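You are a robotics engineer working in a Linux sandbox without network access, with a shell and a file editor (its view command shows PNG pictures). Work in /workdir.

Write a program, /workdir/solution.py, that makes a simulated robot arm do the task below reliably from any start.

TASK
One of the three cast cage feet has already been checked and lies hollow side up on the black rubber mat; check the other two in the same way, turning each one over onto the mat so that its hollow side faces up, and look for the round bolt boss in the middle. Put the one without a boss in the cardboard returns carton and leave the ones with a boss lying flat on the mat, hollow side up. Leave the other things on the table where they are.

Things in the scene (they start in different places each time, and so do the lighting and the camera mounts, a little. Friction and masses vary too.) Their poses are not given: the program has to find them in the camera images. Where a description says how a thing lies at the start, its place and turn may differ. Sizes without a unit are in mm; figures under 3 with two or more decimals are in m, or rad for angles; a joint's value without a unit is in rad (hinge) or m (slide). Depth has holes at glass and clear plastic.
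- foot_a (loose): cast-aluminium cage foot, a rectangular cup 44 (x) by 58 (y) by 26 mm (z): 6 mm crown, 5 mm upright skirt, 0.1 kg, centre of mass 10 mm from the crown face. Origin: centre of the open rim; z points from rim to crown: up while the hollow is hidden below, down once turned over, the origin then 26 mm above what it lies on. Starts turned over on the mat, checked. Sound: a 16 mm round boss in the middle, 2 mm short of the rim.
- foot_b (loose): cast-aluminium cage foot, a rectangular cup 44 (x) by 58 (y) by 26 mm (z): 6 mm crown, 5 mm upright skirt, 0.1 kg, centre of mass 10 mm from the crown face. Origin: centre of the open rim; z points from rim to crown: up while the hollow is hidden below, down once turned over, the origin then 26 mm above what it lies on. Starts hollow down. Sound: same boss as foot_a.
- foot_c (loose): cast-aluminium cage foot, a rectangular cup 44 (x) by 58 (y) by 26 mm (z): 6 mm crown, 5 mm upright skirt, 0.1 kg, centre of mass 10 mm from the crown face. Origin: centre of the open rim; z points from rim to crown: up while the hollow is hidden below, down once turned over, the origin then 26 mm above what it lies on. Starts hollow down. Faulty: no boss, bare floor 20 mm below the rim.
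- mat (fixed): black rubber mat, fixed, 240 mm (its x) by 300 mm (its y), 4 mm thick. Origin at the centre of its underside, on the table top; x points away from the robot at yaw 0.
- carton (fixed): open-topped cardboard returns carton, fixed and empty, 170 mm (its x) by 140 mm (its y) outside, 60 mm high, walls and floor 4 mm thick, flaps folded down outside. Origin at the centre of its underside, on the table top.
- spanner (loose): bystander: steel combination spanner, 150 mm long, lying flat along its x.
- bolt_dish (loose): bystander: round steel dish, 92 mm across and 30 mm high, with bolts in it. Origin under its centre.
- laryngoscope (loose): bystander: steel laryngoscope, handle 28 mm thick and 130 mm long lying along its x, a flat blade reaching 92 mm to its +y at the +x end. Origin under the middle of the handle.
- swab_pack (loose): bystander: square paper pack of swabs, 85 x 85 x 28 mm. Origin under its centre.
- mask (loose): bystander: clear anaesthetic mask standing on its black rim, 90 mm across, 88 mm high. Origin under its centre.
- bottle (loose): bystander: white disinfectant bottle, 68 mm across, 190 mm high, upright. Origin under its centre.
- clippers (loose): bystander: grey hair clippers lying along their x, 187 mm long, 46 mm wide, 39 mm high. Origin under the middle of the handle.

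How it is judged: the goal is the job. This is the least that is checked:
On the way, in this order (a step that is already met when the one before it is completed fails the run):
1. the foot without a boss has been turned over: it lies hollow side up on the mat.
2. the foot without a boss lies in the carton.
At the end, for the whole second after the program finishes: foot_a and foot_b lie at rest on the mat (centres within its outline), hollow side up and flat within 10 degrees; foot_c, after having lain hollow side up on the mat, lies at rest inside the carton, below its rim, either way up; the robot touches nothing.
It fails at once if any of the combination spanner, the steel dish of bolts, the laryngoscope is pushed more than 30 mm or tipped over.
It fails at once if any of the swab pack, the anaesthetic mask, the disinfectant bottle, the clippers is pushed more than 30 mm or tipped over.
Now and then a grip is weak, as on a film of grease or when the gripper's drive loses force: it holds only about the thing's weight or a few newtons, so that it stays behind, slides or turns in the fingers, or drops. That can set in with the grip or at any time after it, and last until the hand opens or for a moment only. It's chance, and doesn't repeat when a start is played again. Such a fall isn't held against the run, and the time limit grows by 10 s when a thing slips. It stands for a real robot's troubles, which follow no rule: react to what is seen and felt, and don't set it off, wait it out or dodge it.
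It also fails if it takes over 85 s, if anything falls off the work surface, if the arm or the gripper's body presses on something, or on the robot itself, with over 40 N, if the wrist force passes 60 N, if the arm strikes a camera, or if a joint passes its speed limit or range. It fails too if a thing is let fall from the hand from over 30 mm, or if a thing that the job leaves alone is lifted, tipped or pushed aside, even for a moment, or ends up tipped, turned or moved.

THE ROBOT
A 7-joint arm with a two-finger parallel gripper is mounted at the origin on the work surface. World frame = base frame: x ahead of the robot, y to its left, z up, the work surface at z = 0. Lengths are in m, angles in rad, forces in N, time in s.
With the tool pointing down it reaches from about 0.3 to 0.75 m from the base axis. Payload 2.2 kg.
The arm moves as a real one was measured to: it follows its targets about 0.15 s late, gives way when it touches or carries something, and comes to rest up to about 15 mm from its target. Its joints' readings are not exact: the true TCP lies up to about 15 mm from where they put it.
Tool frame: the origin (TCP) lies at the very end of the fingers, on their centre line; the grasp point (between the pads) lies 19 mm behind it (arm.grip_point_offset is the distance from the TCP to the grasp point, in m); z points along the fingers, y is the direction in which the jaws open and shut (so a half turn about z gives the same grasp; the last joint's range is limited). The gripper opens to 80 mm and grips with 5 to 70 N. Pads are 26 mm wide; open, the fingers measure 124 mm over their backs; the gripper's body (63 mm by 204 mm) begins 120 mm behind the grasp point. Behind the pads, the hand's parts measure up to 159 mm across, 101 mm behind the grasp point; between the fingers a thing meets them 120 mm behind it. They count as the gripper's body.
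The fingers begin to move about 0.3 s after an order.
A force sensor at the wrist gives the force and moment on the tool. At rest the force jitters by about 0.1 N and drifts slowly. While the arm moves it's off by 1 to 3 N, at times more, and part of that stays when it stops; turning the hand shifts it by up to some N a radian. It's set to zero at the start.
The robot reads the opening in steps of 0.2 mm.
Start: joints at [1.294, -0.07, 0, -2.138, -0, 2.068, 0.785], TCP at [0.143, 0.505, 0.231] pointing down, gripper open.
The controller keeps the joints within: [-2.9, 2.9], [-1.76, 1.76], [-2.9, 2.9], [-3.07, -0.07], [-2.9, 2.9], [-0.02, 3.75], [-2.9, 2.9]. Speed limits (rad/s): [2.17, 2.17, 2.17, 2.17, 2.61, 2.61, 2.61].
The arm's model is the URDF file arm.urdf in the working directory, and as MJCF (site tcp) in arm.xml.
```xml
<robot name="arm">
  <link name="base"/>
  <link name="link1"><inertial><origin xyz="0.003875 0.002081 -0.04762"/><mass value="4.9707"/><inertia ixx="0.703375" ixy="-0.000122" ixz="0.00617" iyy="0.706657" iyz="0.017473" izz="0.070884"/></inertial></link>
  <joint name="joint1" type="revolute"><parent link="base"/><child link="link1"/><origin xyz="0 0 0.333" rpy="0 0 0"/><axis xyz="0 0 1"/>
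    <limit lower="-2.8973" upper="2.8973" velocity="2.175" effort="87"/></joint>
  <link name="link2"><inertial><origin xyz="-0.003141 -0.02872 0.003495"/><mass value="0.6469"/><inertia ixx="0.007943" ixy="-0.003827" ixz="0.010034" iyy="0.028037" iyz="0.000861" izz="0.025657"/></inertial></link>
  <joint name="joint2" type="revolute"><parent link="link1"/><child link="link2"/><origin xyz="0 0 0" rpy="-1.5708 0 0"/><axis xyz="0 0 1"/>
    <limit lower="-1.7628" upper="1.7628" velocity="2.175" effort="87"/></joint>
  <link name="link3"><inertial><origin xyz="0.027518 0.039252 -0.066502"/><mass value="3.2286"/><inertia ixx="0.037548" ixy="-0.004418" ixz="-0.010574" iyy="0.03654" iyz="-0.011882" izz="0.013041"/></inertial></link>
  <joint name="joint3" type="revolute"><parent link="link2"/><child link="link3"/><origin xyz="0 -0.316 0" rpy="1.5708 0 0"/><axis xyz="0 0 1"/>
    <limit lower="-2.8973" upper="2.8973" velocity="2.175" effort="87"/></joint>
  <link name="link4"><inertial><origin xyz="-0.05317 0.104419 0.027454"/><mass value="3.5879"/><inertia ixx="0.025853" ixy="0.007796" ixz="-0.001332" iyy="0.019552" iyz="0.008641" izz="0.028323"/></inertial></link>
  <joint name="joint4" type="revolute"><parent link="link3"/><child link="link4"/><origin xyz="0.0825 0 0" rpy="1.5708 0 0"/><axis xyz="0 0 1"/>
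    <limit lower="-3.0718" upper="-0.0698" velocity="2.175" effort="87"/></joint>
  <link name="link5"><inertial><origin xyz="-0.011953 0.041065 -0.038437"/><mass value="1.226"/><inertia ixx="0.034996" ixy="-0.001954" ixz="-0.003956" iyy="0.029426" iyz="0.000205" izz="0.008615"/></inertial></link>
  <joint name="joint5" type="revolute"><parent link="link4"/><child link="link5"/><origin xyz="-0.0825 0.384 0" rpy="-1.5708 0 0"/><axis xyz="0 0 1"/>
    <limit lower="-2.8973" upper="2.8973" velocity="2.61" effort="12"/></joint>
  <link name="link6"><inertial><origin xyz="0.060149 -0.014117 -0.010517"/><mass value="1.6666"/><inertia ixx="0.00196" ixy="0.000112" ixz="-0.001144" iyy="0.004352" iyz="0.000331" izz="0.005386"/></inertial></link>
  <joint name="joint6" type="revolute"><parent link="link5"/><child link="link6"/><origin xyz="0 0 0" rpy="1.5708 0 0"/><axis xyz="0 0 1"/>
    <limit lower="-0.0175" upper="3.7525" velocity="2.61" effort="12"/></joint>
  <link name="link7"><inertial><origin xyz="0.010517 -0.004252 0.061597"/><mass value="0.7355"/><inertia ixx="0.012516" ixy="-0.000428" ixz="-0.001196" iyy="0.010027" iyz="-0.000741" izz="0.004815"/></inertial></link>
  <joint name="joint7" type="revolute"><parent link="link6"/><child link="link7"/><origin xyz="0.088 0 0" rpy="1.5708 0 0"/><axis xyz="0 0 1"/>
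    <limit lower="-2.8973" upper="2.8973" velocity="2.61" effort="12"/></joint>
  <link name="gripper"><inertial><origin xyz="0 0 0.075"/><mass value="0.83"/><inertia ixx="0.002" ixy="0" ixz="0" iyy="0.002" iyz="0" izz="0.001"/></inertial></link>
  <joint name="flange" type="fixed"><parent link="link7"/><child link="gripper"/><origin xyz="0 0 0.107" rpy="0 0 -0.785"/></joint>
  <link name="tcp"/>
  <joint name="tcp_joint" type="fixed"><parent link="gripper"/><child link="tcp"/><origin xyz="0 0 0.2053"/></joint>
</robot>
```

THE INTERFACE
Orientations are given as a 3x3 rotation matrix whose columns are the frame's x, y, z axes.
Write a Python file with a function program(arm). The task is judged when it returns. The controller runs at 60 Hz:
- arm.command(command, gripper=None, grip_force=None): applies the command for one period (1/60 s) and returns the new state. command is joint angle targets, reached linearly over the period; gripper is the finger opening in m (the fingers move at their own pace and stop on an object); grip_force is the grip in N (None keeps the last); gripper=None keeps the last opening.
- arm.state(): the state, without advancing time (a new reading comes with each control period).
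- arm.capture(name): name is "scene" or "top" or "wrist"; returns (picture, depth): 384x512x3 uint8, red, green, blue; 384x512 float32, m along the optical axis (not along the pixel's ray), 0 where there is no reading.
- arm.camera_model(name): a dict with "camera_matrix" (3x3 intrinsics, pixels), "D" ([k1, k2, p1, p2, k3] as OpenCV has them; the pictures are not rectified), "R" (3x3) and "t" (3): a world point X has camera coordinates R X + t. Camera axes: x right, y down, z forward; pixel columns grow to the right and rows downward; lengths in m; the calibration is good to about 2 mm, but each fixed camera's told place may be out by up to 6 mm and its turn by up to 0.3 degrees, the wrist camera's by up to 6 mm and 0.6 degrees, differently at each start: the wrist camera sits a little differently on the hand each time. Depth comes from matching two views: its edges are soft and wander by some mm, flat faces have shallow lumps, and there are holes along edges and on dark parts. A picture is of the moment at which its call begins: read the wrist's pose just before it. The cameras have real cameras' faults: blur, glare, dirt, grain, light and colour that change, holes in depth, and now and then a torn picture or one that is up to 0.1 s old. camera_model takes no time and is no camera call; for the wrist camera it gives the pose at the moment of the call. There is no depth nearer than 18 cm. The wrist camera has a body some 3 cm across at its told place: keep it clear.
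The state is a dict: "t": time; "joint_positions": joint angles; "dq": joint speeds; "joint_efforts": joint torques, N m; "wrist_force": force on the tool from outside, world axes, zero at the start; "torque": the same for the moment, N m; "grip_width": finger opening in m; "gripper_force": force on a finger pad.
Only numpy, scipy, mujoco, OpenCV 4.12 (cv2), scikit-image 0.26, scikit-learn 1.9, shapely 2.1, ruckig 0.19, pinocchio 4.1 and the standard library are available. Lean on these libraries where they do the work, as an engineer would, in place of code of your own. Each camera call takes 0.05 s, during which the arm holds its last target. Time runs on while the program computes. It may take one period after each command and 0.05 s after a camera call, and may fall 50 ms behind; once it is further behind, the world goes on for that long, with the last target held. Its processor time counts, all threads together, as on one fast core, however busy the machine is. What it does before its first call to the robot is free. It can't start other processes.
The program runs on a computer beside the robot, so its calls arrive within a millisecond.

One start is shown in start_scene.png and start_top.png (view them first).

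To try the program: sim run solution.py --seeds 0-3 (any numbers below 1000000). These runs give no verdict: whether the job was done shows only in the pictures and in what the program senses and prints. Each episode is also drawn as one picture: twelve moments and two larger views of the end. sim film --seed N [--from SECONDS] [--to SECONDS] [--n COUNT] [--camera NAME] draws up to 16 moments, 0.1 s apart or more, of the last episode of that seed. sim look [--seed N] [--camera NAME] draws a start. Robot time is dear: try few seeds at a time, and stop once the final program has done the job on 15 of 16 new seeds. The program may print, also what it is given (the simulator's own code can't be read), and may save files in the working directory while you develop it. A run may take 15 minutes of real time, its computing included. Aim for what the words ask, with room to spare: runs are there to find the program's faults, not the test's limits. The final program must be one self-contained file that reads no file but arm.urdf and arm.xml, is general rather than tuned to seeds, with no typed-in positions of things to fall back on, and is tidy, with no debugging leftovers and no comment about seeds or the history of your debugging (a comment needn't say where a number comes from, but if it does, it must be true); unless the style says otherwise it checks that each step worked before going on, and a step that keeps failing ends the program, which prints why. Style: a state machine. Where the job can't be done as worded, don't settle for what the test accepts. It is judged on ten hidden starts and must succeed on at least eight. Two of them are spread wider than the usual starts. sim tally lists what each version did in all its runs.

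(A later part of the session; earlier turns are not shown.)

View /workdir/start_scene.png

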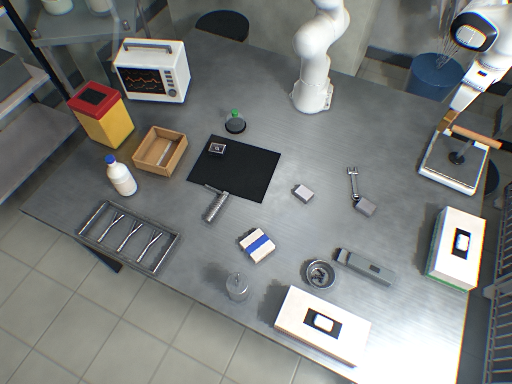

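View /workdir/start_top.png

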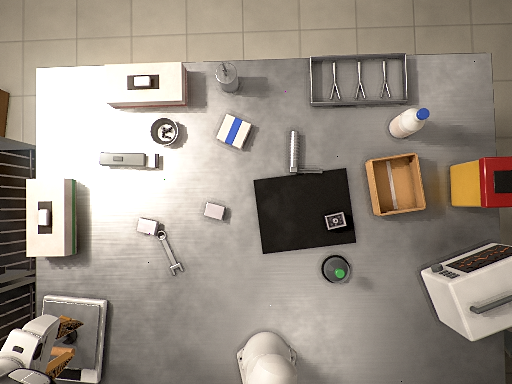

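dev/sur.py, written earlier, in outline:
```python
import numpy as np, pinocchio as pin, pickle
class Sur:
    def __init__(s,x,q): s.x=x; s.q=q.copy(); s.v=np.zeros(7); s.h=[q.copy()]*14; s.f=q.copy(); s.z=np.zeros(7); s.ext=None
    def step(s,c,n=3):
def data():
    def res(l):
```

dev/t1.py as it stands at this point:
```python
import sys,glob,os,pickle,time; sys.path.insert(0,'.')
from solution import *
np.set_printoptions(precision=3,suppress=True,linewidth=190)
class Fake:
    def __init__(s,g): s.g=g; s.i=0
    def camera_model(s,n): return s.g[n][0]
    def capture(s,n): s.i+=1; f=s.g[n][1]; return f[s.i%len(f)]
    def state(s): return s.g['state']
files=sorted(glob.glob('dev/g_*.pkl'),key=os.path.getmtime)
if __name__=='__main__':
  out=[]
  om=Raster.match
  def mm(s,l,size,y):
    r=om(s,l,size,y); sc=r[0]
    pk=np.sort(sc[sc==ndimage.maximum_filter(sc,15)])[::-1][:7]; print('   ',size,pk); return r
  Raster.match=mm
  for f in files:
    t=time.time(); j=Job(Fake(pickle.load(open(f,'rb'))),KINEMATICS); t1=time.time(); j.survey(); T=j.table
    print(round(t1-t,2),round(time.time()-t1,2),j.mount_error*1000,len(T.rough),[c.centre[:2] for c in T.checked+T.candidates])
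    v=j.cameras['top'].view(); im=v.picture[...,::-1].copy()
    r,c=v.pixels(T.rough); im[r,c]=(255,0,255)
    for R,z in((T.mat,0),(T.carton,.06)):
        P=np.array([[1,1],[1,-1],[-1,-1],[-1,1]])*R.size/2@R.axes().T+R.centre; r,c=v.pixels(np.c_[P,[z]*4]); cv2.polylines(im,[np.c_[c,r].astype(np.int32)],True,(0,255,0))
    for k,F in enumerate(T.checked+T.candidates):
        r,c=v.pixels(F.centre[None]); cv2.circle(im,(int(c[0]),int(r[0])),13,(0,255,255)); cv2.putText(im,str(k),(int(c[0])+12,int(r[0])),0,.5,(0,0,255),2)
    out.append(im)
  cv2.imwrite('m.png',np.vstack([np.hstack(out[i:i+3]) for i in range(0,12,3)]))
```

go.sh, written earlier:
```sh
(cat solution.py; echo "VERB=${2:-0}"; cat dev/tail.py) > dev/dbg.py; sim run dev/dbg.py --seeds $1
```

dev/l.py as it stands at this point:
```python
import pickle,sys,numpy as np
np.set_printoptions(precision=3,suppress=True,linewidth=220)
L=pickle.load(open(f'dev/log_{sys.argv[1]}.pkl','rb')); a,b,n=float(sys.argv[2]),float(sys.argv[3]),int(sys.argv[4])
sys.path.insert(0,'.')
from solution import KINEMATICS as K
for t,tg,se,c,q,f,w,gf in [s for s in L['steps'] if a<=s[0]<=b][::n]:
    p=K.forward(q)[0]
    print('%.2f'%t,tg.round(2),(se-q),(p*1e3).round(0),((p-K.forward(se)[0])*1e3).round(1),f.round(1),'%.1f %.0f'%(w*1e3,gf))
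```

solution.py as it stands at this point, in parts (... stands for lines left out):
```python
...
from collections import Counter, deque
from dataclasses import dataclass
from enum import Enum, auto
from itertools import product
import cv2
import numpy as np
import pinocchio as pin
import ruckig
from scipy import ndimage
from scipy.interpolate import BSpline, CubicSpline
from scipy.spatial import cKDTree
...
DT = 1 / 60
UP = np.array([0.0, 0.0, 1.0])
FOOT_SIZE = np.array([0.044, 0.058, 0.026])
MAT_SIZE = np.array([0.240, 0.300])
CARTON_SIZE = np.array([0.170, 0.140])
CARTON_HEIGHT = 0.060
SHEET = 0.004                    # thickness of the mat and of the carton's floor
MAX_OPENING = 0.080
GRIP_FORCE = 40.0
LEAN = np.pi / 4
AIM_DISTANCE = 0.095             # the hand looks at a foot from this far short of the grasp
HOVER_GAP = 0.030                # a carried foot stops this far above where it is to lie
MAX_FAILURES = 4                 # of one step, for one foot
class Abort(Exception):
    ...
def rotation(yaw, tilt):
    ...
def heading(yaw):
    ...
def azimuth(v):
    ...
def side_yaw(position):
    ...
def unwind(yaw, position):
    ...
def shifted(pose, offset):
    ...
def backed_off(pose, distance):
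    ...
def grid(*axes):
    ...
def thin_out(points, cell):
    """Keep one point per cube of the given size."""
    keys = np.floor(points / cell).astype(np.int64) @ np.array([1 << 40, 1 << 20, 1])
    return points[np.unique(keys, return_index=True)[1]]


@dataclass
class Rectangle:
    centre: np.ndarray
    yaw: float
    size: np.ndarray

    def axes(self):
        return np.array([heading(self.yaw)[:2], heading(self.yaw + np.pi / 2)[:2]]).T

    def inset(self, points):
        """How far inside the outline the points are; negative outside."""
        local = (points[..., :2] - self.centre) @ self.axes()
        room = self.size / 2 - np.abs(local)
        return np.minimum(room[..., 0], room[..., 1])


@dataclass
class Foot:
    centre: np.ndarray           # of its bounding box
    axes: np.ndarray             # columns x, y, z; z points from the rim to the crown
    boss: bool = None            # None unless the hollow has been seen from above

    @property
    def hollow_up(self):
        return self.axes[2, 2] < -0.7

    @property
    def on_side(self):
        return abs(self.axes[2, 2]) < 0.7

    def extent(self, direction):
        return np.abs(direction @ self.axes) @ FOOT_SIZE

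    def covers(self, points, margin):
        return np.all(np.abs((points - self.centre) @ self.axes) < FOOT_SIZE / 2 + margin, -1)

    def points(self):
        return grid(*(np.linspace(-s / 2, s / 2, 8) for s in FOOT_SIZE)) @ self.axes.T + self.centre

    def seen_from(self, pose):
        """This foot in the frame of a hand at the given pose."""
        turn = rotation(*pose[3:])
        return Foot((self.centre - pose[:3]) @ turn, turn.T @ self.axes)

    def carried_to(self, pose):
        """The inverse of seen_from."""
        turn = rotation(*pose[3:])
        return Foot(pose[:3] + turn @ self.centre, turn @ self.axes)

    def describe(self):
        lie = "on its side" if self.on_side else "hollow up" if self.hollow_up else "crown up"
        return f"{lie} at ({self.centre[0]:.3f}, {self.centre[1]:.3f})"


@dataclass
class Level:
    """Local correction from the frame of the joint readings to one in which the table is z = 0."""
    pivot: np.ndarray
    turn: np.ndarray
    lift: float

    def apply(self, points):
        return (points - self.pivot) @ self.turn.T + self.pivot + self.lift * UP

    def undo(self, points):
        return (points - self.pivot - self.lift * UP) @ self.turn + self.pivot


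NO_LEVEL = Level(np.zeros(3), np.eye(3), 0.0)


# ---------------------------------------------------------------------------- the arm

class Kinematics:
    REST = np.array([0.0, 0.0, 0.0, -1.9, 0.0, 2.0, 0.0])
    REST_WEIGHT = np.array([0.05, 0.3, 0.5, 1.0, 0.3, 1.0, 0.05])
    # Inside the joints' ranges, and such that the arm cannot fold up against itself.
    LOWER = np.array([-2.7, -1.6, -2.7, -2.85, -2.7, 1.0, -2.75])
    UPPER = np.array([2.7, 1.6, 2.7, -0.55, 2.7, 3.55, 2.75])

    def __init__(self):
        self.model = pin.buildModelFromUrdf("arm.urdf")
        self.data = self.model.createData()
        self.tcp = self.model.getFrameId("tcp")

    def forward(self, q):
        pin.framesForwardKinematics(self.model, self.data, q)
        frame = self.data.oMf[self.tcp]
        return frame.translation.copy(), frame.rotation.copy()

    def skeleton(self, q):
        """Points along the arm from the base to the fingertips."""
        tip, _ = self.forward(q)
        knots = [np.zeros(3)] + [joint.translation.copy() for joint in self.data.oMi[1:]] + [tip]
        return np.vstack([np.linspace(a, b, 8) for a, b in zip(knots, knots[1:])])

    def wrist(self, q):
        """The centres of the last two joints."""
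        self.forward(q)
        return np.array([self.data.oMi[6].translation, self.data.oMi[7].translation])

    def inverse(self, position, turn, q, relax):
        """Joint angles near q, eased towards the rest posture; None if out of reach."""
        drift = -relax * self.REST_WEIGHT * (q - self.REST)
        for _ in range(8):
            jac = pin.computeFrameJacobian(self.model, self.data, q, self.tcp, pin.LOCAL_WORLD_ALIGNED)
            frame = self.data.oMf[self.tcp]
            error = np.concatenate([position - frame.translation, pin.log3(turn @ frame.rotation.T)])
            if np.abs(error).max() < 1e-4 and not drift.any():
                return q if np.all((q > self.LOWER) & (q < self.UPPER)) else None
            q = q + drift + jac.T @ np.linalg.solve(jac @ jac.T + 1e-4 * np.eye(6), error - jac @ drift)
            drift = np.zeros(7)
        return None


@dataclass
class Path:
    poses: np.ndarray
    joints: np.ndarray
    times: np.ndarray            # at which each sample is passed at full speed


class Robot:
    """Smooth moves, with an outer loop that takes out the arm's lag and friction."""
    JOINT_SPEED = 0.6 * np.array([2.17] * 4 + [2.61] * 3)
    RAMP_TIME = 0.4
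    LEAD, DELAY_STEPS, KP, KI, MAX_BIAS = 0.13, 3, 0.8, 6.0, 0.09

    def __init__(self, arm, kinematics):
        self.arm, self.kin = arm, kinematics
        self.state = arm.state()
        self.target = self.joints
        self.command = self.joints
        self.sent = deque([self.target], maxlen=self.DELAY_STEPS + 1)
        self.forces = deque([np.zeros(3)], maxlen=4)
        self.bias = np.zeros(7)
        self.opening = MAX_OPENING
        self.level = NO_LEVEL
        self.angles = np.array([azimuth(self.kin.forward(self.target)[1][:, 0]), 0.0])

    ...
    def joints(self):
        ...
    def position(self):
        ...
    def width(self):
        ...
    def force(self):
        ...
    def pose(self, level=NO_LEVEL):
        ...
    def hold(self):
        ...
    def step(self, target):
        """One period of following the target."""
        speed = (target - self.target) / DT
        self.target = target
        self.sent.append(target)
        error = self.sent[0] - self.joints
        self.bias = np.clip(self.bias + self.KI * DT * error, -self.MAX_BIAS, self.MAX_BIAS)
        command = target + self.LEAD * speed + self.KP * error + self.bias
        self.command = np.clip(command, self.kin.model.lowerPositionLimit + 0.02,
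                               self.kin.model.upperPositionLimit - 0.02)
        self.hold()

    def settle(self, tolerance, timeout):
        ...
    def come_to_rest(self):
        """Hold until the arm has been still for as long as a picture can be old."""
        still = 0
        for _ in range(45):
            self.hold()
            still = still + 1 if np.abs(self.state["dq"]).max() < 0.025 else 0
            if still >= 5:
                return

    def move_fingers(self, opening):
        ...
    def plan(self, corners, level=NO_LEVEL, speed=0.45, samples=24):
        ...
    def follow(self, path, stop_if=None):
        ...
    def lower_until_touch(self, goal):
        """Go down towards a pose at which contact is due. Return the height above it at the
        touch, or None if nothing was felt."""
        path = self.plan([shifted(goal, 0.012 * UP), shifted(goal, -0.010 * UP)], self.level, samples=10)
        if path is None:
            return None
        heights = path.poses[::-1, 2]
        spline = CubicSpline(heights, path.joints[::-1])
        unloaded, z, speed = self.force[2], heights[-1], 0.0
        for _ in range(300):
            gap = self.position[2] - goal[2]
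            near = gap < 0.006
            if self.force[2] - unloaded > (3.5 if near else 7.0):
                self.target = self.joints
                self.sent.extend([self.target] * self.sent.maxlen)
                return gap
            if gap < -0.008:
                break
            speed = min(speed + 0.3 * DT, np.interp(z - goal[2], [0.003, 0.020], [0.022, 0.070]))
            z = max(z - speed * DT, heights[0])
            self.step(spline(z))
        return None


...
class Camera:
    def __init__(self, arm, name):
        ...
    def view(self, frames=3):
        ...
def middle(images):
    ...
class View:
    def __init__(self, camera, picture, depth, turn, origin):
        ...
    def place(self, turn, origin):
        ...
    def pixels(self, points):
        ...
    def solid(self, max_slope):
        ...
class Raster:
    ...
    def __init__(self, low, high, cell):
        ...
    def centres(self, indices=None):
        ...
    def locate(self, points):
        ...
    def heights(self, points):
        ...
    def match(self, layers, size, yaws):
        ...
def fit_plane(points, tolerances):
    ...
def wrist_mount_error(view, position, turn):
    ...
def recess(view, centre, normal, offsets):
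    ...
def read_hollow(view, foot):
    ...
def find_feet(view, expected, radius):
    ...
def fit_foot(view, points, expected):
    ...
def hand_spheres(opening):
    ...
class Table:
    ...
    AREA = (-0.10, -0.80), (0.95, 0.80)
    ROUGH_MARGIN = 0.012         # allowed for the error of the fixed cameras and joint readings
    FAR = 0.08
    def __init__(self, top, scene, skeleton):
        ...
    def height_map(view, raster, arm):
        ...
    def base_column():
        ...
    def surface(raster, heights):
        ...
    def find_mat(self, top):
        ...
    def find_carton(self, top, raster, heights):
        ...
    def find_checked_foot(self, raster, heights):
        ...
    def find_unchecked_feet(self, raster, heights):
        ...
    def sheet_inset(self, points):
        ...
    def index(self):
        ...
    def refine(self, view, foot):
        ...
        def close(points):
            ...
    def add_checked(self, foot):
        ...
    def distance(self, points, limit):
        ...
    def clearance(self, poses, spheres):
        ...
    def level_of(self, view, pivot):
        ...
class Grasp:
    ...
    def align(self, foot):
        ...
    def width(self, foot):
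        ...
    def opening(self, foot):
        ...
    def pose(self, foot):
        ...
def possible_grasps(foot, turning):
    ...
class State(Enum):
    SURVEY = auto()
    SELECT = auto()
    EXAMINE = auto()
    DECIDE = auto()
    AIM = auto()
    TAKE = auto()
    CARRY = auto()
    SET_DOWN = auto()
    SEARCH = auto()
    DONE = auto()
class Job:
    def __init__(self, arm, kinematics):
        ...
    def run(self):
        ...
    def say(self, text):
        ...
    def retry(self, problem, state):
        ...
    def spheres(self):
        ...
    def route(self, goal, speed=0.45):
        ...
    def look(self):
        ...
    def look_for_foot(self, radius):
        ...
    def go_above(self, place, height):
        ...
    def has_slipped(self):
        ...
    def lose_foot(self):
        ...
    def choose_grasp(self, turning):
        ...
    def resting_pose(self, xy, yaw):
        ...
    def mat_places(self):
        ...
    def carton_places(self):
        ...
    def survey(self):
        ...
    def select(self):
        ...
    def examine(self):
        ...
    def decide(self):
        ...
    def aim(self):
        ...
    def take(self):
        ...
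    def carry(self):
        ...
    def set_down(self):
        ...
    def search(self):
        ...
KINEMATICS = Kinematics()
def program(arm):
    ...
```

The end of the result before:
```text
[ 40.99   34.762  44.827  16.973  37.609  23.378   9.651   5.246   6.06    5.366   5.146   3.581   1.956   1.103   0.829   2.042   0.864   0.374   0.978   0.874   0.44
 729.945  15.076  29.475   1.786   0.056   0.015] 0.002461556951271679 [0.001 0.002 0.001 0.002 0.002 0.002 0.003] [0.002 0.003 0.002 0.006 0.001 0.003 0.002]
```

```bash
cd /workdir; python - <<'E'
s=open('solution.py').read()
def rep(a,b):
    global s
    assert s.count(a)==1,a
    s=s.replace(a,b)
rep('''    """Smooth moves, with an outer loop that takes out the arm's lag and friction."""''','''    """Smooth moves. The command leads the target by what it takes to overcome the arm's damping,
    inertia and friction, and a slow integrator takes out the rest."""''')
rep('''    LEAD, DELAY_STEPS, KP, KI, MAX_BIAS = 0.13, 3, 0.8, 6.0, 0.09
''','''    KI, MAX_BIAS = 2.5, 0.04
    CREEP, NUDGE = 0.02, 2.0
    # The arm as springs and dampers at the joints and at the flange, fitted to its recorded motion.
    DELAY_STEPS = 4
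    JOINT_SPRING = np.diag([41.0, 33.0, 46.0, 20.0, 37.0, 24.0, 10.0])
    JOINT_DAMPER = np.diag([5.0, 6.0, 5.3, 5.1, 3.4, 2.0, 1.1])
    FLANGE_SPRING = np.diag([735.0] * 3 + [15.0] * 3)
    FLANGE_DAMPER = np.diag([31.0] * 3 + [1.9] * 3)
    FRICTION = np.array([0.8, 1.7, 0.8, 0.4, 0.9, 0.8, 0.4])
''')
rep('''        self.target = target
        self.sent.append(target)
''','''        acceleration = (speed - self.speed) / DT
        self.target, self.speed = target, speed
        self.sent.append(target)
''')
rep('''        command = target + self.LEAD * speed + self.KP * error + self.bias
''','''        jac, mass = self.kin.dynamics(target)
        torque = ((self.JOINT_DAMPER + jac.T @ self.FLANGE_DAMPER @ jac) @ speed + mass @ acceleration
                  + self.FRICTION * np.tanh((speed + self.NUDGE * error) / self.CREEP))
        command = target + self.bias + np.linalg.solve(self.JOINT_SPRING + jac.T @ self.FLANGE_SPRING @ jac, torque)
''')
rep('''        self.bias = np.zeros(7)
''','''        self.speed = np.zeros(7)
        self.bias = np.zeros(7)
''')
rep('''        self.tcp = self.model.getFrameId("tcp")
''','''        self.tcp, self.flange = self.model.getFrameId("tcp"), self.model.getFrameId("gripper")
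''')
rep('''    def skeleton(self, q):''','''    def dynamics(self, q):
        """The flange's Jacobian and the mass matrix."""
        jac = pin.computeFrameJacobian(self.model, self.data, q, self.flange, pin.LOCAL_WORLD_ALIGNED)
        return jac, pin.crba(self.model, self.data, q) + self.ARMATURE

    def skeleton(self, q):''')
rep('''    REST = np.array(''','''    ARMATURE = np.diag([0.178, 0.224, 0.163, 0.0147, 0.0793, 0.0414, 0.0268])
    REST = np.array(''')
rep('''        """Hold until the arm has been still for as long as a picture can be old."""
        still = 0
''','''        """Finish the move, and hold until the arm has been still for as long as a picture can be old."""
        for _ in range(self.DELAY_STEPS):
            self.step(self.target)
        still = 0
''')
rep('''                self.target = self.joints
                self.sent.extend([self.target] * self.sent.maxlen)
''','''                self.target, self.speed = self.joints, np.zeros(7)
                self.sent.extend([self.target] * self.sent.maxlen)
                self.step(self.target)
''')
open('solution.py','w').write(s)
E
cat > dev/t2.py <<'E'
import sys; sys.path[:0]=['.','dev']
from solution import *; from sur import Sur
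np.set_printoptions(precision=2,suppress=True,linewidth=170)
X=np.load('dev/x.npy')
class A:
    def __init__(s,x): s.s=Sur(x,np.array([1.294,-.07,0,-2.138,0,2.068,.785])); s.t=0; s.log=[]
    def state(s): return dict(t=s.t,joint_positions=s.s.q.copy(),dq=s.s.v.copy(),wrist_force=np.zeros(3),grip_width=.08)
    def command(s,c,**k): s.s.step(c); s.t+=DT; s.log.append((KINEMATICS.forward(s.s.q)[0]-KINEMATICS.forward(s.r.sent[0])[0],(abs(s.s.v)/np.r_[[2.17]*4,[2.61]*3]).max())); return s.state()
def trial(seed):
    g=np.random.default_rng(seed); x=X*np.exp(g.normal(0,.08,27)); x[14:21]*=np.exp(g.normal(0,.2,7)); x[25]+=g.uniform(-.015,.015)
    a=A(x); r=Robot(a,KINEMATICS); a.r=r; a.s.ext=g.normal(0,.15,7)*[1,3,1,2,.5,.5,.2]
    G=np.array([.47,.35,.015,2.0+g.uniform(-.5,.5),-LEAN]); o=[]
    r.follow(r.plan([np.r_[.4,.4,.23,2,0],np.r_[.47,.33,.23,2,0],np.r_[.47,.33,.125,2,0]])); r.come_to_rest()
    r.follow(r.plan([backed_off(G,.095)])); t=a.t; r.come_to_rest(); rest=a.t-t
    e1=max(np.linalg.norm(l[0]) for l in a.log); n=len(a.log)
    r.follow(r.plan([backed_off(G,.065),backed_off(G,.04),G],speed=.14,samples=12)); t=a.t; e2=max(np.linalg.norm(l[0]) for l in a.log[n+20:]); r.settle(.0015,.6); ts=a.t-t
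    for _ in range(20): r.hold()
    e3=np.linalg.norm(a.log[-1][0]); er=np.degrees(np.linalg.norm(pin.log3(KINEMATICS.forward(r.joints)[1].T@rotation(*G[3:])))); n=len(a.log)
    H=np.array([.52,0,.06,1.57,LEAN])
    r.follow(r.plan([shifted(G,.06*UP),shifted(G,.085*UP),shifted((G+H)/2,.06*UP),shifted(H,.04*UP),H],speed=.35)); r.come_to_rest()
    return e1*1e3,rest,e2*1e3,ts,e3*1e3,er,max(np.linalg.norm(l[0]) for l in a.log[n:])*1e3,max(l[1] for l in a.log),a.t
for KI,CR,NU in [(2.5,.02,2),(1.5,.02,2),(2.5,.02,0),(1.5,.02,4),(1.5,.01,2),(0.7,.01,3),(0,.01,3)]:
    Robot.KI,Robot.CREEP,Robot.NUDGE=KI,CR,NU
    R=np.array([trial(s) for s in range(10)]); print(KI,CR,NU,R.mean(0),R.max(0))
E
OMP_NUM_THREADS=1 python dev/t2.py
```

```text
2.5 0.02 2 [9.56 0.31 3.02 0.19 0.99 0.24 8.39 0.58 7.58] [14.96  0.42  5.73  0.6   1.95  0.39 13.15  0.6   8.25]
1.5 0.02 2 [8.39 0.23 3.24 0.17 0.95 0.14 7.47 0.57 7.32] [13.6   0.35  5.5   0.6   1.63  0.25 11.18  0.58  8.  ]
2.5 0.02 0 [9.64 0.2  3.57 0.37 1.44 0.51 9.25 0.58 7.38] [15.07  0.35  5.84  0.6   2.27  1.02 15.74  0.6   7.93]
1.5 0.02 4 [8.37 0.24 3.13 0.14 0.91 0.15 7.43 0.57 7.34] [13.56  0.35  5.51  0.6   1.5   0.24 11.06  0.58  7.93]
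1.5 0.01 2 [8.28 0.27 3.07 0.15 0.98 0.16 7.42 0.57 7.43] [13.49  0.38  5.54  0.6   1.63  0.29 11.06  0.58  8.02]
0.7 0.01 3 [6.69 0.21 3.11 0.13 0.77 0.3  6.83 0.57 7.24] [10.83  0.32  6.17  0.6   1.89  0.45 11.83  0.58  7.9 ]
0 0.01 3 [6.21 0.19 2.58 0.31 1.57 0.29 6.15 0.56 7.34] [9.45 0.32 5.68 0.6  3.28 0.53 9.22 0.57 7.87]
```

```bash
cd /workdir; sed -i 's/KI, MAX_BIAS = 2.5, 0.04/KI, MAX_BIAS = 1.2, 0.04/; s/CREEP, NUDGE = 0.02, 2.0/CREEP, NUDGE = 0.015, 3.0/' solution.py; sh dev/go.sh 0 1
```

```text
seed 0: ran (46.75 s, 0.42 s of it while the program computed)
  peaks (forces smoothed over 0.04 s; joint_speed as a share of its limit): {'wrist_N': 10.75, 'joint_speed': 0.69}
  printed:
        0.0 SURVEY
        0.0 SELECT
        0.0 EXAMINE
            look True lift -6.3 tilt 1.48
      2.9 s  foot crown up at (0.472, 0.455)
        2.9 DECIDE
        2.9 AIM
            look True lift 2.2 tilt 1.93
        4.6 TAKE
            take crown up at (0.472, 0.449) z 12.8 yaw 104 tilt -45 w 58 spare 11 raised 0 gap 25.0
            settle 0.60 [-0.7 -0.3 -1.5] [0.1 0.1 0. ]
        7.1 CARRY
        9.6 SET_DOWN
            look True lift -4.7 tilt 0.18
            touch gap 3.3 xy err [-0.1 -1. ]
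       11.2 DECIDE
       11.2 AIM
            look True lift 1.9 tilt 1.80
       13.4 TAKE
            take on its side at (0.487, -0.034) z 25.8 yaw 90 tilt -45 w 58 spare 11 raised 0 gap 25.0
            settle 0.02 [ 0.4  0.3 -0.7] [ 0.2 -0.2 -0.1]
       15.3 CARRY
       17.4 SET_DOWN
            look True lift -4.7 tilt 0.13
            touch gap 4.0 xy err [0.9 0.9]
       19.0 EXAMINE
            look True lift -5.4 tilt 1.31
     20.6 s  foot hollow up at (0.494, -0.057)
       20.6 DECIDE
     20.6 s  it has a boss
       20.6 SELECT
       20.6 EXAMINE
            look True lift -5.6 tilt 1.21
     21.6 s  foot crown up at (0.562, 0.099)
       21.6 DECIDE
       21.6 AIM
            look True lift 0.6 tilt 1.80
       23.3 TAKE
            take crown up at (0.554, 0.098) z 12.9 yaw 63 tilt -45 w 44 spare 11 raised 0 gap 25.0
            settle 0.02 [-0.2  0.6 -1.3] [ 0.  -0.1  0. ]
       25.2 CARRY
       27.2 SET_DOWN
            look True lift -7.0 tilt 0.47
            touch gap 2.2 xy err [ 1.6 -0.4]
       28.9 DECIDE
       28.9 AIM
            look True lift 1.7 tilt 1.97
       30.9 TAKE
            take on its side at (0.607, -0.072) z 32.9 yaw 88 tilt -45 w 44 spare 11 raised 0 gap 25.0
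            settle 0.02 [ 0.   0.  -0.2] [ 0.2 -0.2 -0.1]
       32.8 CARRY
       34.6 SET_DOWN
            look True lift -6.8 tilt 0.42
            touch gap 4.7 xy err [1.3 1.2]
       36.1 EXAMINE
            look True lift -5.9 tilt 1.42
     37.6 s  foot hollow up at (0.613, -0.067)
       37.6 DECIDE
     37.6 s  it has no boss
       37.6 AIM
            look True lift -5.8 tilt 1.36
       38.4 TAKE
            take hollow up at (0.615, -0.066) z 16.1 yaw 91 tilt 0 w 44 spare 11 raised 0 gap 25.0
            settle 0.02 [ 0.1 -0.2 -1.1] [ 0.1 -0.   0. ]
       40.2 CARRY
       42.0 SET_DOWN
            look True lift -5.9 tilt 1.65
            touch gap -0.9 xy err [-0.1 -0.7]
       44.4 EXAMINE
            look True lift -6.1 tilt 1.76
     45.3 s  foot hollow up at (0.490, -0.384)
       45.3 DECIDE
       45.3 SELECT
     45.3 s  done: the sound feet lie hollow up on the mat, the faulty one in the carton
    log 1682524
seed 0 drawn, picture: /workdir/pics/film_15_0.png
1 run
```

View /workdir/pics/film_15_0.png

```bash
cd /workdir; cat > dev/l.py <<'E'
import pickle,sys,numpy as np
np.set_printoptions(precision=3,suppress=True,linewidth=220)
L=pickle.load(open(f'dev/log_{sys.argv[1]}.pkl','rb')); a,b,n=float(sys.argv[2]),float(sys.argv[3]),int(sys.argv[4])
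sys.path.insert(0,'.')
from solution import KINEMATICS as K
for t,tg,se,c,q,f,w,gf in [s for s in L['steps'] if a<=s[0]<=b][::n]:
    p=K.forward(q)[0]
    print('%.2f'%t,(p*1e3).round(1),((p-K.forward(se)[0])*1e3).round(1),f.round(1),'%.1f %.0f'%(w*1e3,gf))
E
cat > dev/w.py <<'E'
import pickle,sys,numpy as np
sys.path[:0]=['.','dev']
from t1 import *
cam=Camera(Fake(pickle.load(open(files[0],'rb'))),'wrist')
def views(key):
    for t,j,dp,R,o,c,ax in pickle.load(open(f'dev/log_{key}.pkl','rb'))['views']:
        yield t,View(cam,cv2.imdecode(j,1),dp,R,o),Foot(c,ax)
if __name__=='__main__':
    out=[]
    for t,v,e in views(sys.argv[1]):
        if len(sys.argv)>2 and not float(sys.argv[2])<=t<=float(sys.argv[3]): continue
        o=cv2.applyColorMap(np.clip((v.points[...,2]+.005)/.075*255,0,255).astype(np.uint8),cv2.COLORMAP_TURBO);o[~v.valid]=0
        im=v.picture.copy()
        for f in find_feet(v,e,.12):
            P=grid(*[(-s/2,s/2) for s in FOOT_SIZE])@f.axes.T+f.centre; r,c=v.pixels(P)
            for a in range(8):
                for b in (1,2,4):
                    if not a&b: cv2.line(im,(int(c[a]),int(r[a])),(int(c[a|b]),int(r[a|b])),(0,0,255) if a&1 and b>1 else (0,200,0))
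        cv2.putText(im,'%.1f'%t,(100,40),0,.8,(255,0,0),2)
        out.append(np.hstack([im[10:290,90:430],o[10:290,90:430]]))
    while len(out)%3: out.append(out[0]*0)
    cv2.imwrite('m.png',np.vstack([np.hstack(out[i:i+3]) for i in range(0,len(out),3)]))
E
python dev/w.py 1682524; python dev/l.py 1682524 4.6 7.6 5;echo; python dev/l.py 1682524 9.6 11.8 3; echo;python dev/l.py 1682524 17.6 19.5 3
```

View /workdir/m.png

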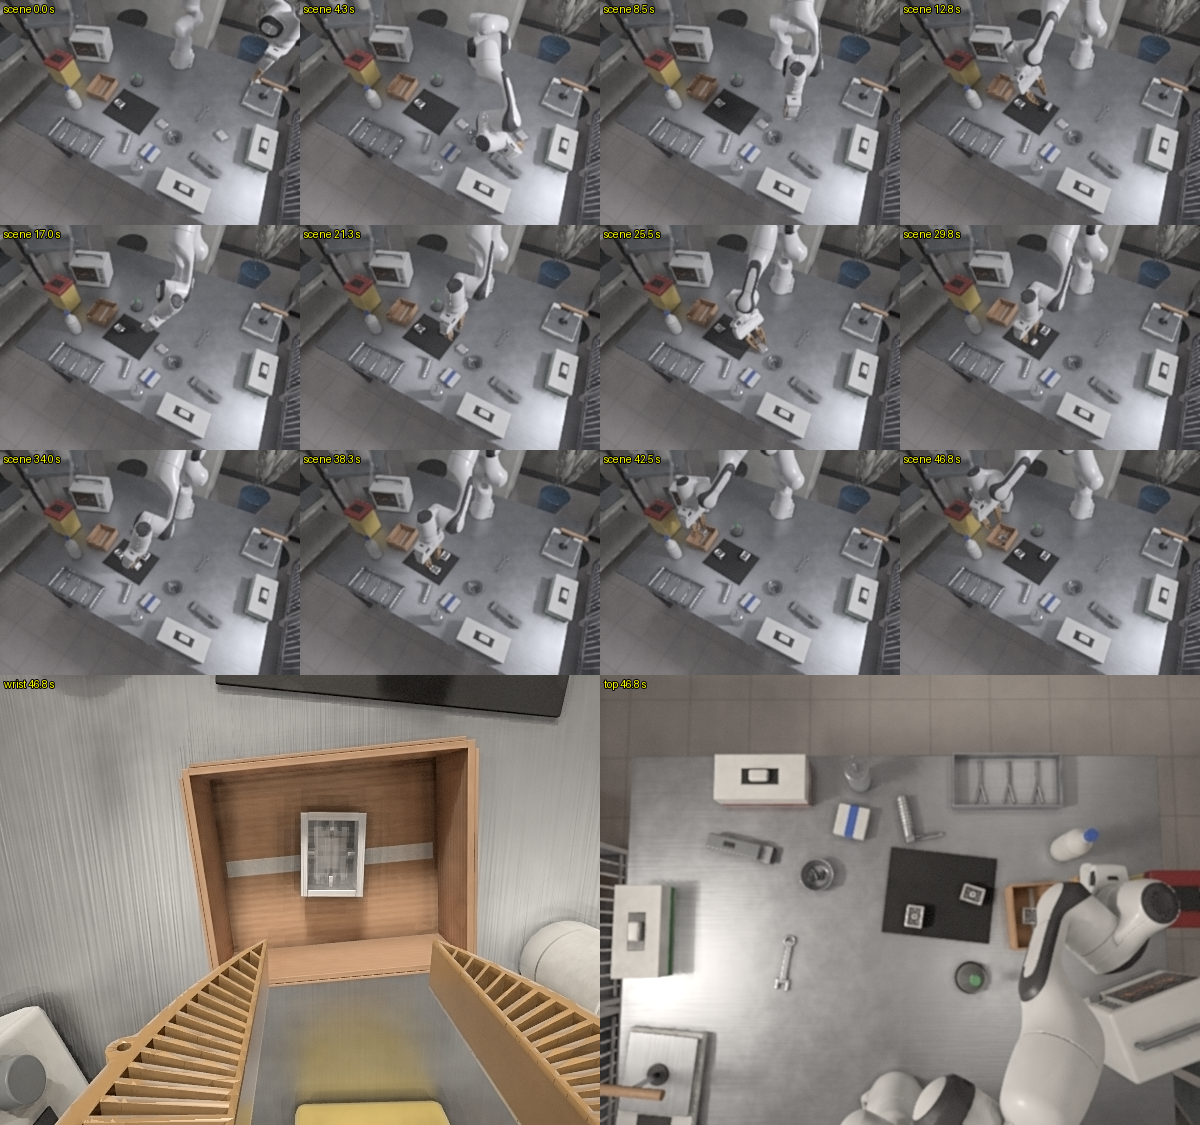

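```text
4.73 [526.8 420.   81.6] [ 1.7 -2.2 -0.4] [-2.6 -2.1  2.3] 80.0 0
4.82 [526.8 420.   81.6] [ 1.7 -2.2 -0.4] [-2.7 -2.   2.2] 80.0 0
4.90 [526.6 420.2  80.8] [ 2.1 -2.2 -0.4] [-2.  -2.3  2.9] 80.0 0
4.98 [524.9 421.6  77.8] [ 2.6 -1.8 -0.3] [-1.3 -2.5  3.1] 80.0 0
5.07 [521.  424.6  72.1] [ 2.6 -0.5 -0.2] [-1.8 -2.8  1.7] 80.0 0
5.15 [515.1 428.3  63.9] [ 2.4  0.7 -0.2] [-4.2 -2.5  1.2] 80.0 0
5.23 [508.1 431.7  54.8] [ 2.   1.2 -0.5] [-2.2 -2.9  1.8] 80.0 0
5.32 [500.9 435.3  45.9] [ 1.5  1.1 -0.7] [-2.2 -2.2  0.8] 80.0 0
5.40 [493.6 439.2  37.5] [ 1.1  1.  -0.5] [-3.4 -1.2  0.9] 80.0 0
5.48 [486.5 443.   29.1] [ 0.7  0.6 -0.4] [-3.  -2.7  2.2] 80.0 0
5.57 [479.6 446.5  20.8] [ 0.3  0.3 -0.6] [-3.5 -2.4  2.5] 80.0 0
5.65 [474.1 449.1  14.3] [-0.3  0.  -1. ] [-3.7 -1.6  2.1] 80.0 0
5.73 [470.9 450.4  10.3] [-0.6 -0.3 -1.4] [-2.5 -2.1  2.5] 80.0 0
5.82 [469.8 451.    8.9] [-0.7 -0.3 -1.6] [-2.7 -1.5  1.7] 80.0 0
5.90 [469.8 451.1   8.9] [-0.7 -0.3 -1.5] [-2.5 -1.9  2.3] 80.0 0
5.98 [469.8 451.1   8.9] [-0.7 -0.3 -1.5] [-2.6 -1.8  2.2] 80.0 0
6.07 [469.8 451.1   8.9] [-0.7 -0.3 -1.5] [-2.5 -1.6  2.3] 80.0 0
6.15 [469.8 451.1   8.9] [-0.7 -0.3 -1.5] [-2.5 -1.7  2. ] 80.0 0
6.23 [469.8 451.1   9. ] [-0.7 -0.3 -1.5] [-2.7 -1.7  2.1] 80.0 0
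6.32 [469.8 451.1   8.9] [-0.7 -0.3 -1.5] [-2.5 -1.7  1.9] 80.0 0
6.40 [469.8 451.1   9. ] [-0.7 -0.3 -1.5] [-2.6 -1.7  1.9] 80.0 0
6.48 [469.9 451.1   9.1] [-0.6 -0.2 -1.4] [-2.7 -1.7  2. ] 80.0 0
6.57 [469.9 451.2   9.3] [-0.5 -0.2 -1.2] [-2.7 -2.   1.9] 80.0 0
6.65 [470.  451.2   9.4] [-0.5 -0.2 -1.1] [-2.6 -1.8  2. ] 80.0 0
6.73 [470.  451.2   9.4] [-0.5 -0.2 -1.1] [-2.5 -1.7  2.1] 79.7 0
6.82 [470.  451.2   9.4] [-0.5 -0.2 -1.1] [-2.5 -1.6  1.9] 73.9 0
6.90 [470.  451.2   9.4] [-0.5 -0.2 -1.1] [-2.8 -1.8  2.3] 66.0 0
6.98 [470.  451.2   9.4] [-0.4 -0.2 -1.1] [-2.6 -1.6  2. ] 57.6 2
7.07 [470.1 451.2   9.4] [-0.4 -0.2 -1. ] [-2.6 -1.7  1.5] 55.7 40
7.15 [470.  451.2   9.4] [-0.4 -0.2 -1. ] [-2.7 -1.7  1.4] 55.7 40
7.23 [470.5 451.4  10.5] [ 0.  -0.  -1.7] [-2.5 -1.2 -0.9] 55.7 40
7.32 [470.8 451.6  17.6] [ 0.5  0.2 -3.2] [-2.1 -1.5 -1.2] 55.7 40
7.40 [470.7 452.1  33.8] [ 0.5  0.6 -3.9] [-3.  -1.2  0.2] 55.7 40
7.48 [470.6 452.3  58.8] [ 0.6  0.8 -3.7] [-2.9 -0.9 -0.6] 55.7 40
7.57 [471.2 451.3  88.4] [ 1.1  1.  -1.1] [-5.   5.4  3.1] 55.7 40

9.60 [500.4 -26.1  51.1] [ 0.3 -3.5  0.3] [-0.3 -1.2 -3.9] 55.7 40
9.65 [500.3 -26.   50.5] [ 0.2 -3.4 -0.1] [-0.8 -1.3 -3.7] 55.7 40
9.70 [500.5 -26.   50.5] [ 0.4 -3.4  0. ] [-0.5 -1.1 -3.2] 55.7 40
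9.75 [500.5 -25.9  50.6] [ 0.4 -3.4  0. ] [-0.7 -1.3 -3.3] 55.7 40
9.80 [500.5 -25.9  50.6] [ 0.4 -3.3  0. ] [-0.7 -0.9 -3.2] 55.7 40
9.85 [500.5 -25.9  50.5] [ 0.4 -3.3  0. ] [-0.6 -1.2 -2.9] 55.7 40
10.05 [500.5 -25.9  50.5] [ 0.4 -3.3  0. ] [-0.9 -1.1 -3.1] 55.7 40
10.10 [500.5 -25.9  50.5] [ 0.4 -3.3  0.1] [-0.9 -1.3 -3. ] 55.7 40
10.15 [500.4 -25.9  50.2] [ 0.3 -3.3  0.5] [-0.8 -0.8 -2.7] 55.7 40
10.20 [500.4 -25.7  49. ] [ 0.4 -3.2  0.9] [-1.1 -0.8 -2.9] 55.7 40
10.25 [500.5 -25.4  46.9] [ 0.4 -2.8  1. ] [-1.6 -0.7 -2.5] 55.7 40
10.30 [500.5 -25.   43.9] [ 0.4 -2.4  0.9] [-0.6 -1.2 -2.2] 55.7 40
10.35 [500.4 -24.6  40.4] [ 0.3 -2.1  0.5] [-0.9 -1.6 -3.9] 55.7 40
10.40 [500.2 -24.4  37.3] [ 0.1 -1.8  0.1] [-1.1 -0.4 -3.3] 55.7 40
10.45 [500.  -24.2  34.7] [-0.1 -1.6 -0.3] [-1.  -0.3 -3.9] 55.7 40
10.50 [499.9 -24.   32.6] [-0.2 -1.4 -0.5] [-0.7 -1.  -2.9] 55.7 40
10.55 [499.8 -23.9  30.7] [-0.2 -1.3 -0.6] [-0.6 -0.9 -3. ] 55.7 40
10.60 [499.8 -23.8  29.2] [-0.3 -1.2 -0.7] [-0.4 -1.1 -3.1] 55.7 40
10.65 [500.  -23.7  28.5] [-0.1 -1.1 -0.1] [-5.8  0.6  7.1] 55.7 40
10.70 [500.  -23.6  28.5] [0. 0. 0.] [-3.5 -0.7  3.1] 55.7 40
10.75 [499.9 -23.7  28.6] [-0.  -0.   0.1] [-2.7 -0.3  1.9] 55.7 40
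10.80 [500.  -23.7  28.6] [-0.  -0.   0.1] [-2.7 -0.3  1.9] 55.7 40
10.85 [500.  -23.7  28.6] [-0.  -0.   0.1] [-2.7 -0.2  1.8] 55.7 40
10.90 [500.  -23.7  28.6] [-0.  -0.   0.1] [-2.5 -0.1  2. ] 55.7 40
10.95 [499.9 -23.7  28.6] [-0.  -0.   0.1] [-2.6 -0.1  2. ] 55.7 40
11.00 [500.  -23.7  28.6] [-0.  -0.   0.1] [-1.5 -1.2 -0.8] 57.1 9
11.05 [500.  -23.7  28.6] [ 0.  -0.1  0.1] [-1.  -0.8 -1.6] 60.5 0
11.10 [500.  -23.7  28.6] [ 0.  -0.1  0.1] [-0.6 -1.2 -2.1] 65.0 0
11.15 [500.  -23.7  28.6] [ 0.  -0.1  0.1] [-1.1 -0.8 -2.2] 69.9 0
11.20 [500.  -23.7  28.6] [ 0.  -0.1  0.1] [-0.8 -0.9 -1.9] 73.7 0
11.25 [500.  -23.7  28.6] [ 0.  -0.1  0.1] [-0.8 -1.  -2. ] 75.1 0
11.30 [500.  -23.7  28.6] [-0.  -0.1  0.1] [-1.1 -1.  -2. ] 75.4 0
11.35 [500.1 -23.8  28.9] [ 0.1 -0.1 -0.3] [-1.3 -0.8 -3.1] 75.6 0
11.40 [500.3 -24.2  31.2] [ 0.4 -0.5 -0.7] [-0.9 -1.2 -4.5] 75.8 0
11.45 [501. -25.  37.] [ 1.  -1.3 -1.1] [-0.7 -1.7 -5.7] 75.8 0
11.50 [501.6 -25.4  46.5] [ 1.7 -1.8 -1.3] [-0.7 -1.5 -6.8] 75.8 0
11.55 [502.  -25.6  59.9] [ 2.1 -1.9 -1.4] [-1.2 -1.3 -4.8] 77.0 0
11.60 [502.4 -25.4  77. ] [ 2.5 -1.8 -1.5] [-1.4 -1.1 -4.1] 78.8 0
11.65 [501.7 -27.   87.7] [ 1.8 -0.8  2.9] [1.3 2.2 2.4] 79.7 0
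11.70 [501.3 -31.1  89.1] [ 1.7 -1.8  2.6] [-1.5 -1.5  0.2] 79.9 0
11.75 [501.5 -35.4  89.3] [ 1.9 -3.   1.9] [-0.2 -2.3 -0.3] 80.0 0
11.80 [501.4 -39.1  89.1] [ 2.  -3.7  1.3] [-1.  -1.1 -0.1] 80.0 0

17.60 [500.6 -58.3  49.6] [3.7 0.4 0.9] [-1.  -1.3 -4. ] 55.2 40
17.65 [500.5 -58.3  49.6] [3.7 0.4 0.9] [-0.9 -0.9 -3.7] 55.2 40
17.85 [500.5 -58.2  49.5] [3.6 0.4 0.9] [-0.9 -0.9 -3.7] 55.2 40
17.90 [500.5 -58.2  49.5] [3.6 0.4 0.9] [-1.  -0.7 -3.5] 55.2 40
17.95 [500.3 -58.3  49.3] [3.5 0.4 1.4] [-0.9 -0.4 -2.4] 55.2 40
18.00 [500.  -58.2  48. ] [3.2 0.5 1.6] [-1.  -0.3 -2.6] 55.2 40
18.05 [499.5 -58.1  45.6] [2.7 0.5 1.5] [-1.  -0.8 -2.4] 55.2 40
18.10 [499.  -58.2  42.4] [2.2 0.5 1.3] [-1.4 -1.2 -2.7] 55.2 40
18.15 [498.6 -58.2  38.8] [1.7 0.5 0.8] [-1.4 -1.  -3.9] 55.2 40
18.20 [498.2 -58.1  35.8] [1.4 0.6 0.3] [-1.3 -1.8 -4.2] 55.2 40
18.25 [497.9 -58.   33.2] [ 1.1  0.7 -0. ] [-1.5 -1.5 -3.9] 55.2 40
18.30 [497.8 -57.9  31. ] [ 0.9  0.8 -0.2] [ 0.  -1.  -3.2] 55.2 40
18.35 [497.6 -57.9  29.2] [ 0.8  0.8 -0.3] [-0.5 -1.  -3. ] 55.2 40
18.40 [497.5 -57.9  27.6] [ 0.7  0.8 -0.4] [-0.5 -0.4 -2.6] 55.2 40
18.45 [497.7 -57.8  27.5] [0.2 0.1 0.1] [-2.5 -0.6  2.3] 55.2 40
18.50 [497.8 -57.9  27.5] [0.2 0.  0.1] [-3.2 -0.2  2.1] 55.2 40
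18.55 [497.8 -57.8  27.5] [0.2 0.1 0.1] [-2.9 -0.5  1.9] 55.2 40
18.60 [497.8 -57.8  27.5] [0.2 0.1 0.1] [-3.1 -0.5  2. ] 55.2 40
18.65 [497.8 -57.8  27.5] [0.2 0.1 0.1] [-2.9 -0.5  1.7] 55.2 40
18.70 [497.8 -57.8  27.5] [0.2 0.1 0.1] [-2.8 -0.6  1.7] 55.2 40
18.75 [497.8 -57.8  27.5] [0.2 0.1 0.1] [-3.1 -0.5  1.9] 55.7 18
18.80 [497.8 -57.8  27.5] [0.2 0.1 0.1] [-0.4 -0.5 -1.9] 58.8 0
18.85 [497.8 -57.8  27.5] [0.3 0.1 0.2] [-0.7 -0.8 -1.8] 62.9 0
18.90 [497.8 -57.8  27.5] [0.3 0.1 0.2] [-0.5 -1.  -1.8] 67.7 0
18.95 [497.8 -57.8  27.5] [0.3 0.1 0.1] [-0.4 -1.  -1.9] 72.2 0
19.00 [497.8 -57.8  27.5] [0.3 0.1 0.2] [-0.7 -1.2 -1.8] 74.2 0
19.05 [497.8 -57.8  27.5] [0.3 0.1 0.1] [-0.3 -1.2 -1.7] 74.9 0
19.10 [497.9 -57.8  27.6] [ 0.3  0.1 -0. ] [-0.6 -1.  -2.5] 75.1 0
19.15 [498.3 -57.9  29. ] [ 0.8  0.  -0.5] [-1.1 -1.6 -3.6] 75.2 0
19.20 [499.2 -58.2  33.7] [ 1.6 -0.3 -0.8] [-1.3 -1.2 -3.4] 75.2 0
19.25 [499.9 -58.3  42.2] [ 2.4 -0.3 -0.9] [-2.3 -1.1 -4.2] 75.2 0
19.30 [500.5 -58.2  54.4] [ 2.9 -0.2 -0.9] [-2.  -1.  -4.2] 75.2 0
19.35 [500.8 -58.1  70.3] [ 3.3 -0.1 -0.9] [-0.5 -1.8 -6.5] 75.2 0
19.40 [501.  -58.   89.8] [ 3.4 -0.1 -0.6] [-0.6 -1.6 -5.7] 75.2 0
19.45 [500.9 -58.  111.3] [ 3.3 -0.   0.1] [-1.7  0.7 -2.1] 75.2 0
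19.50 [500.5 -58.7 125.2] [3.3 1.6 3.5] [0.9 4.3 3.8] 75.2 0
```

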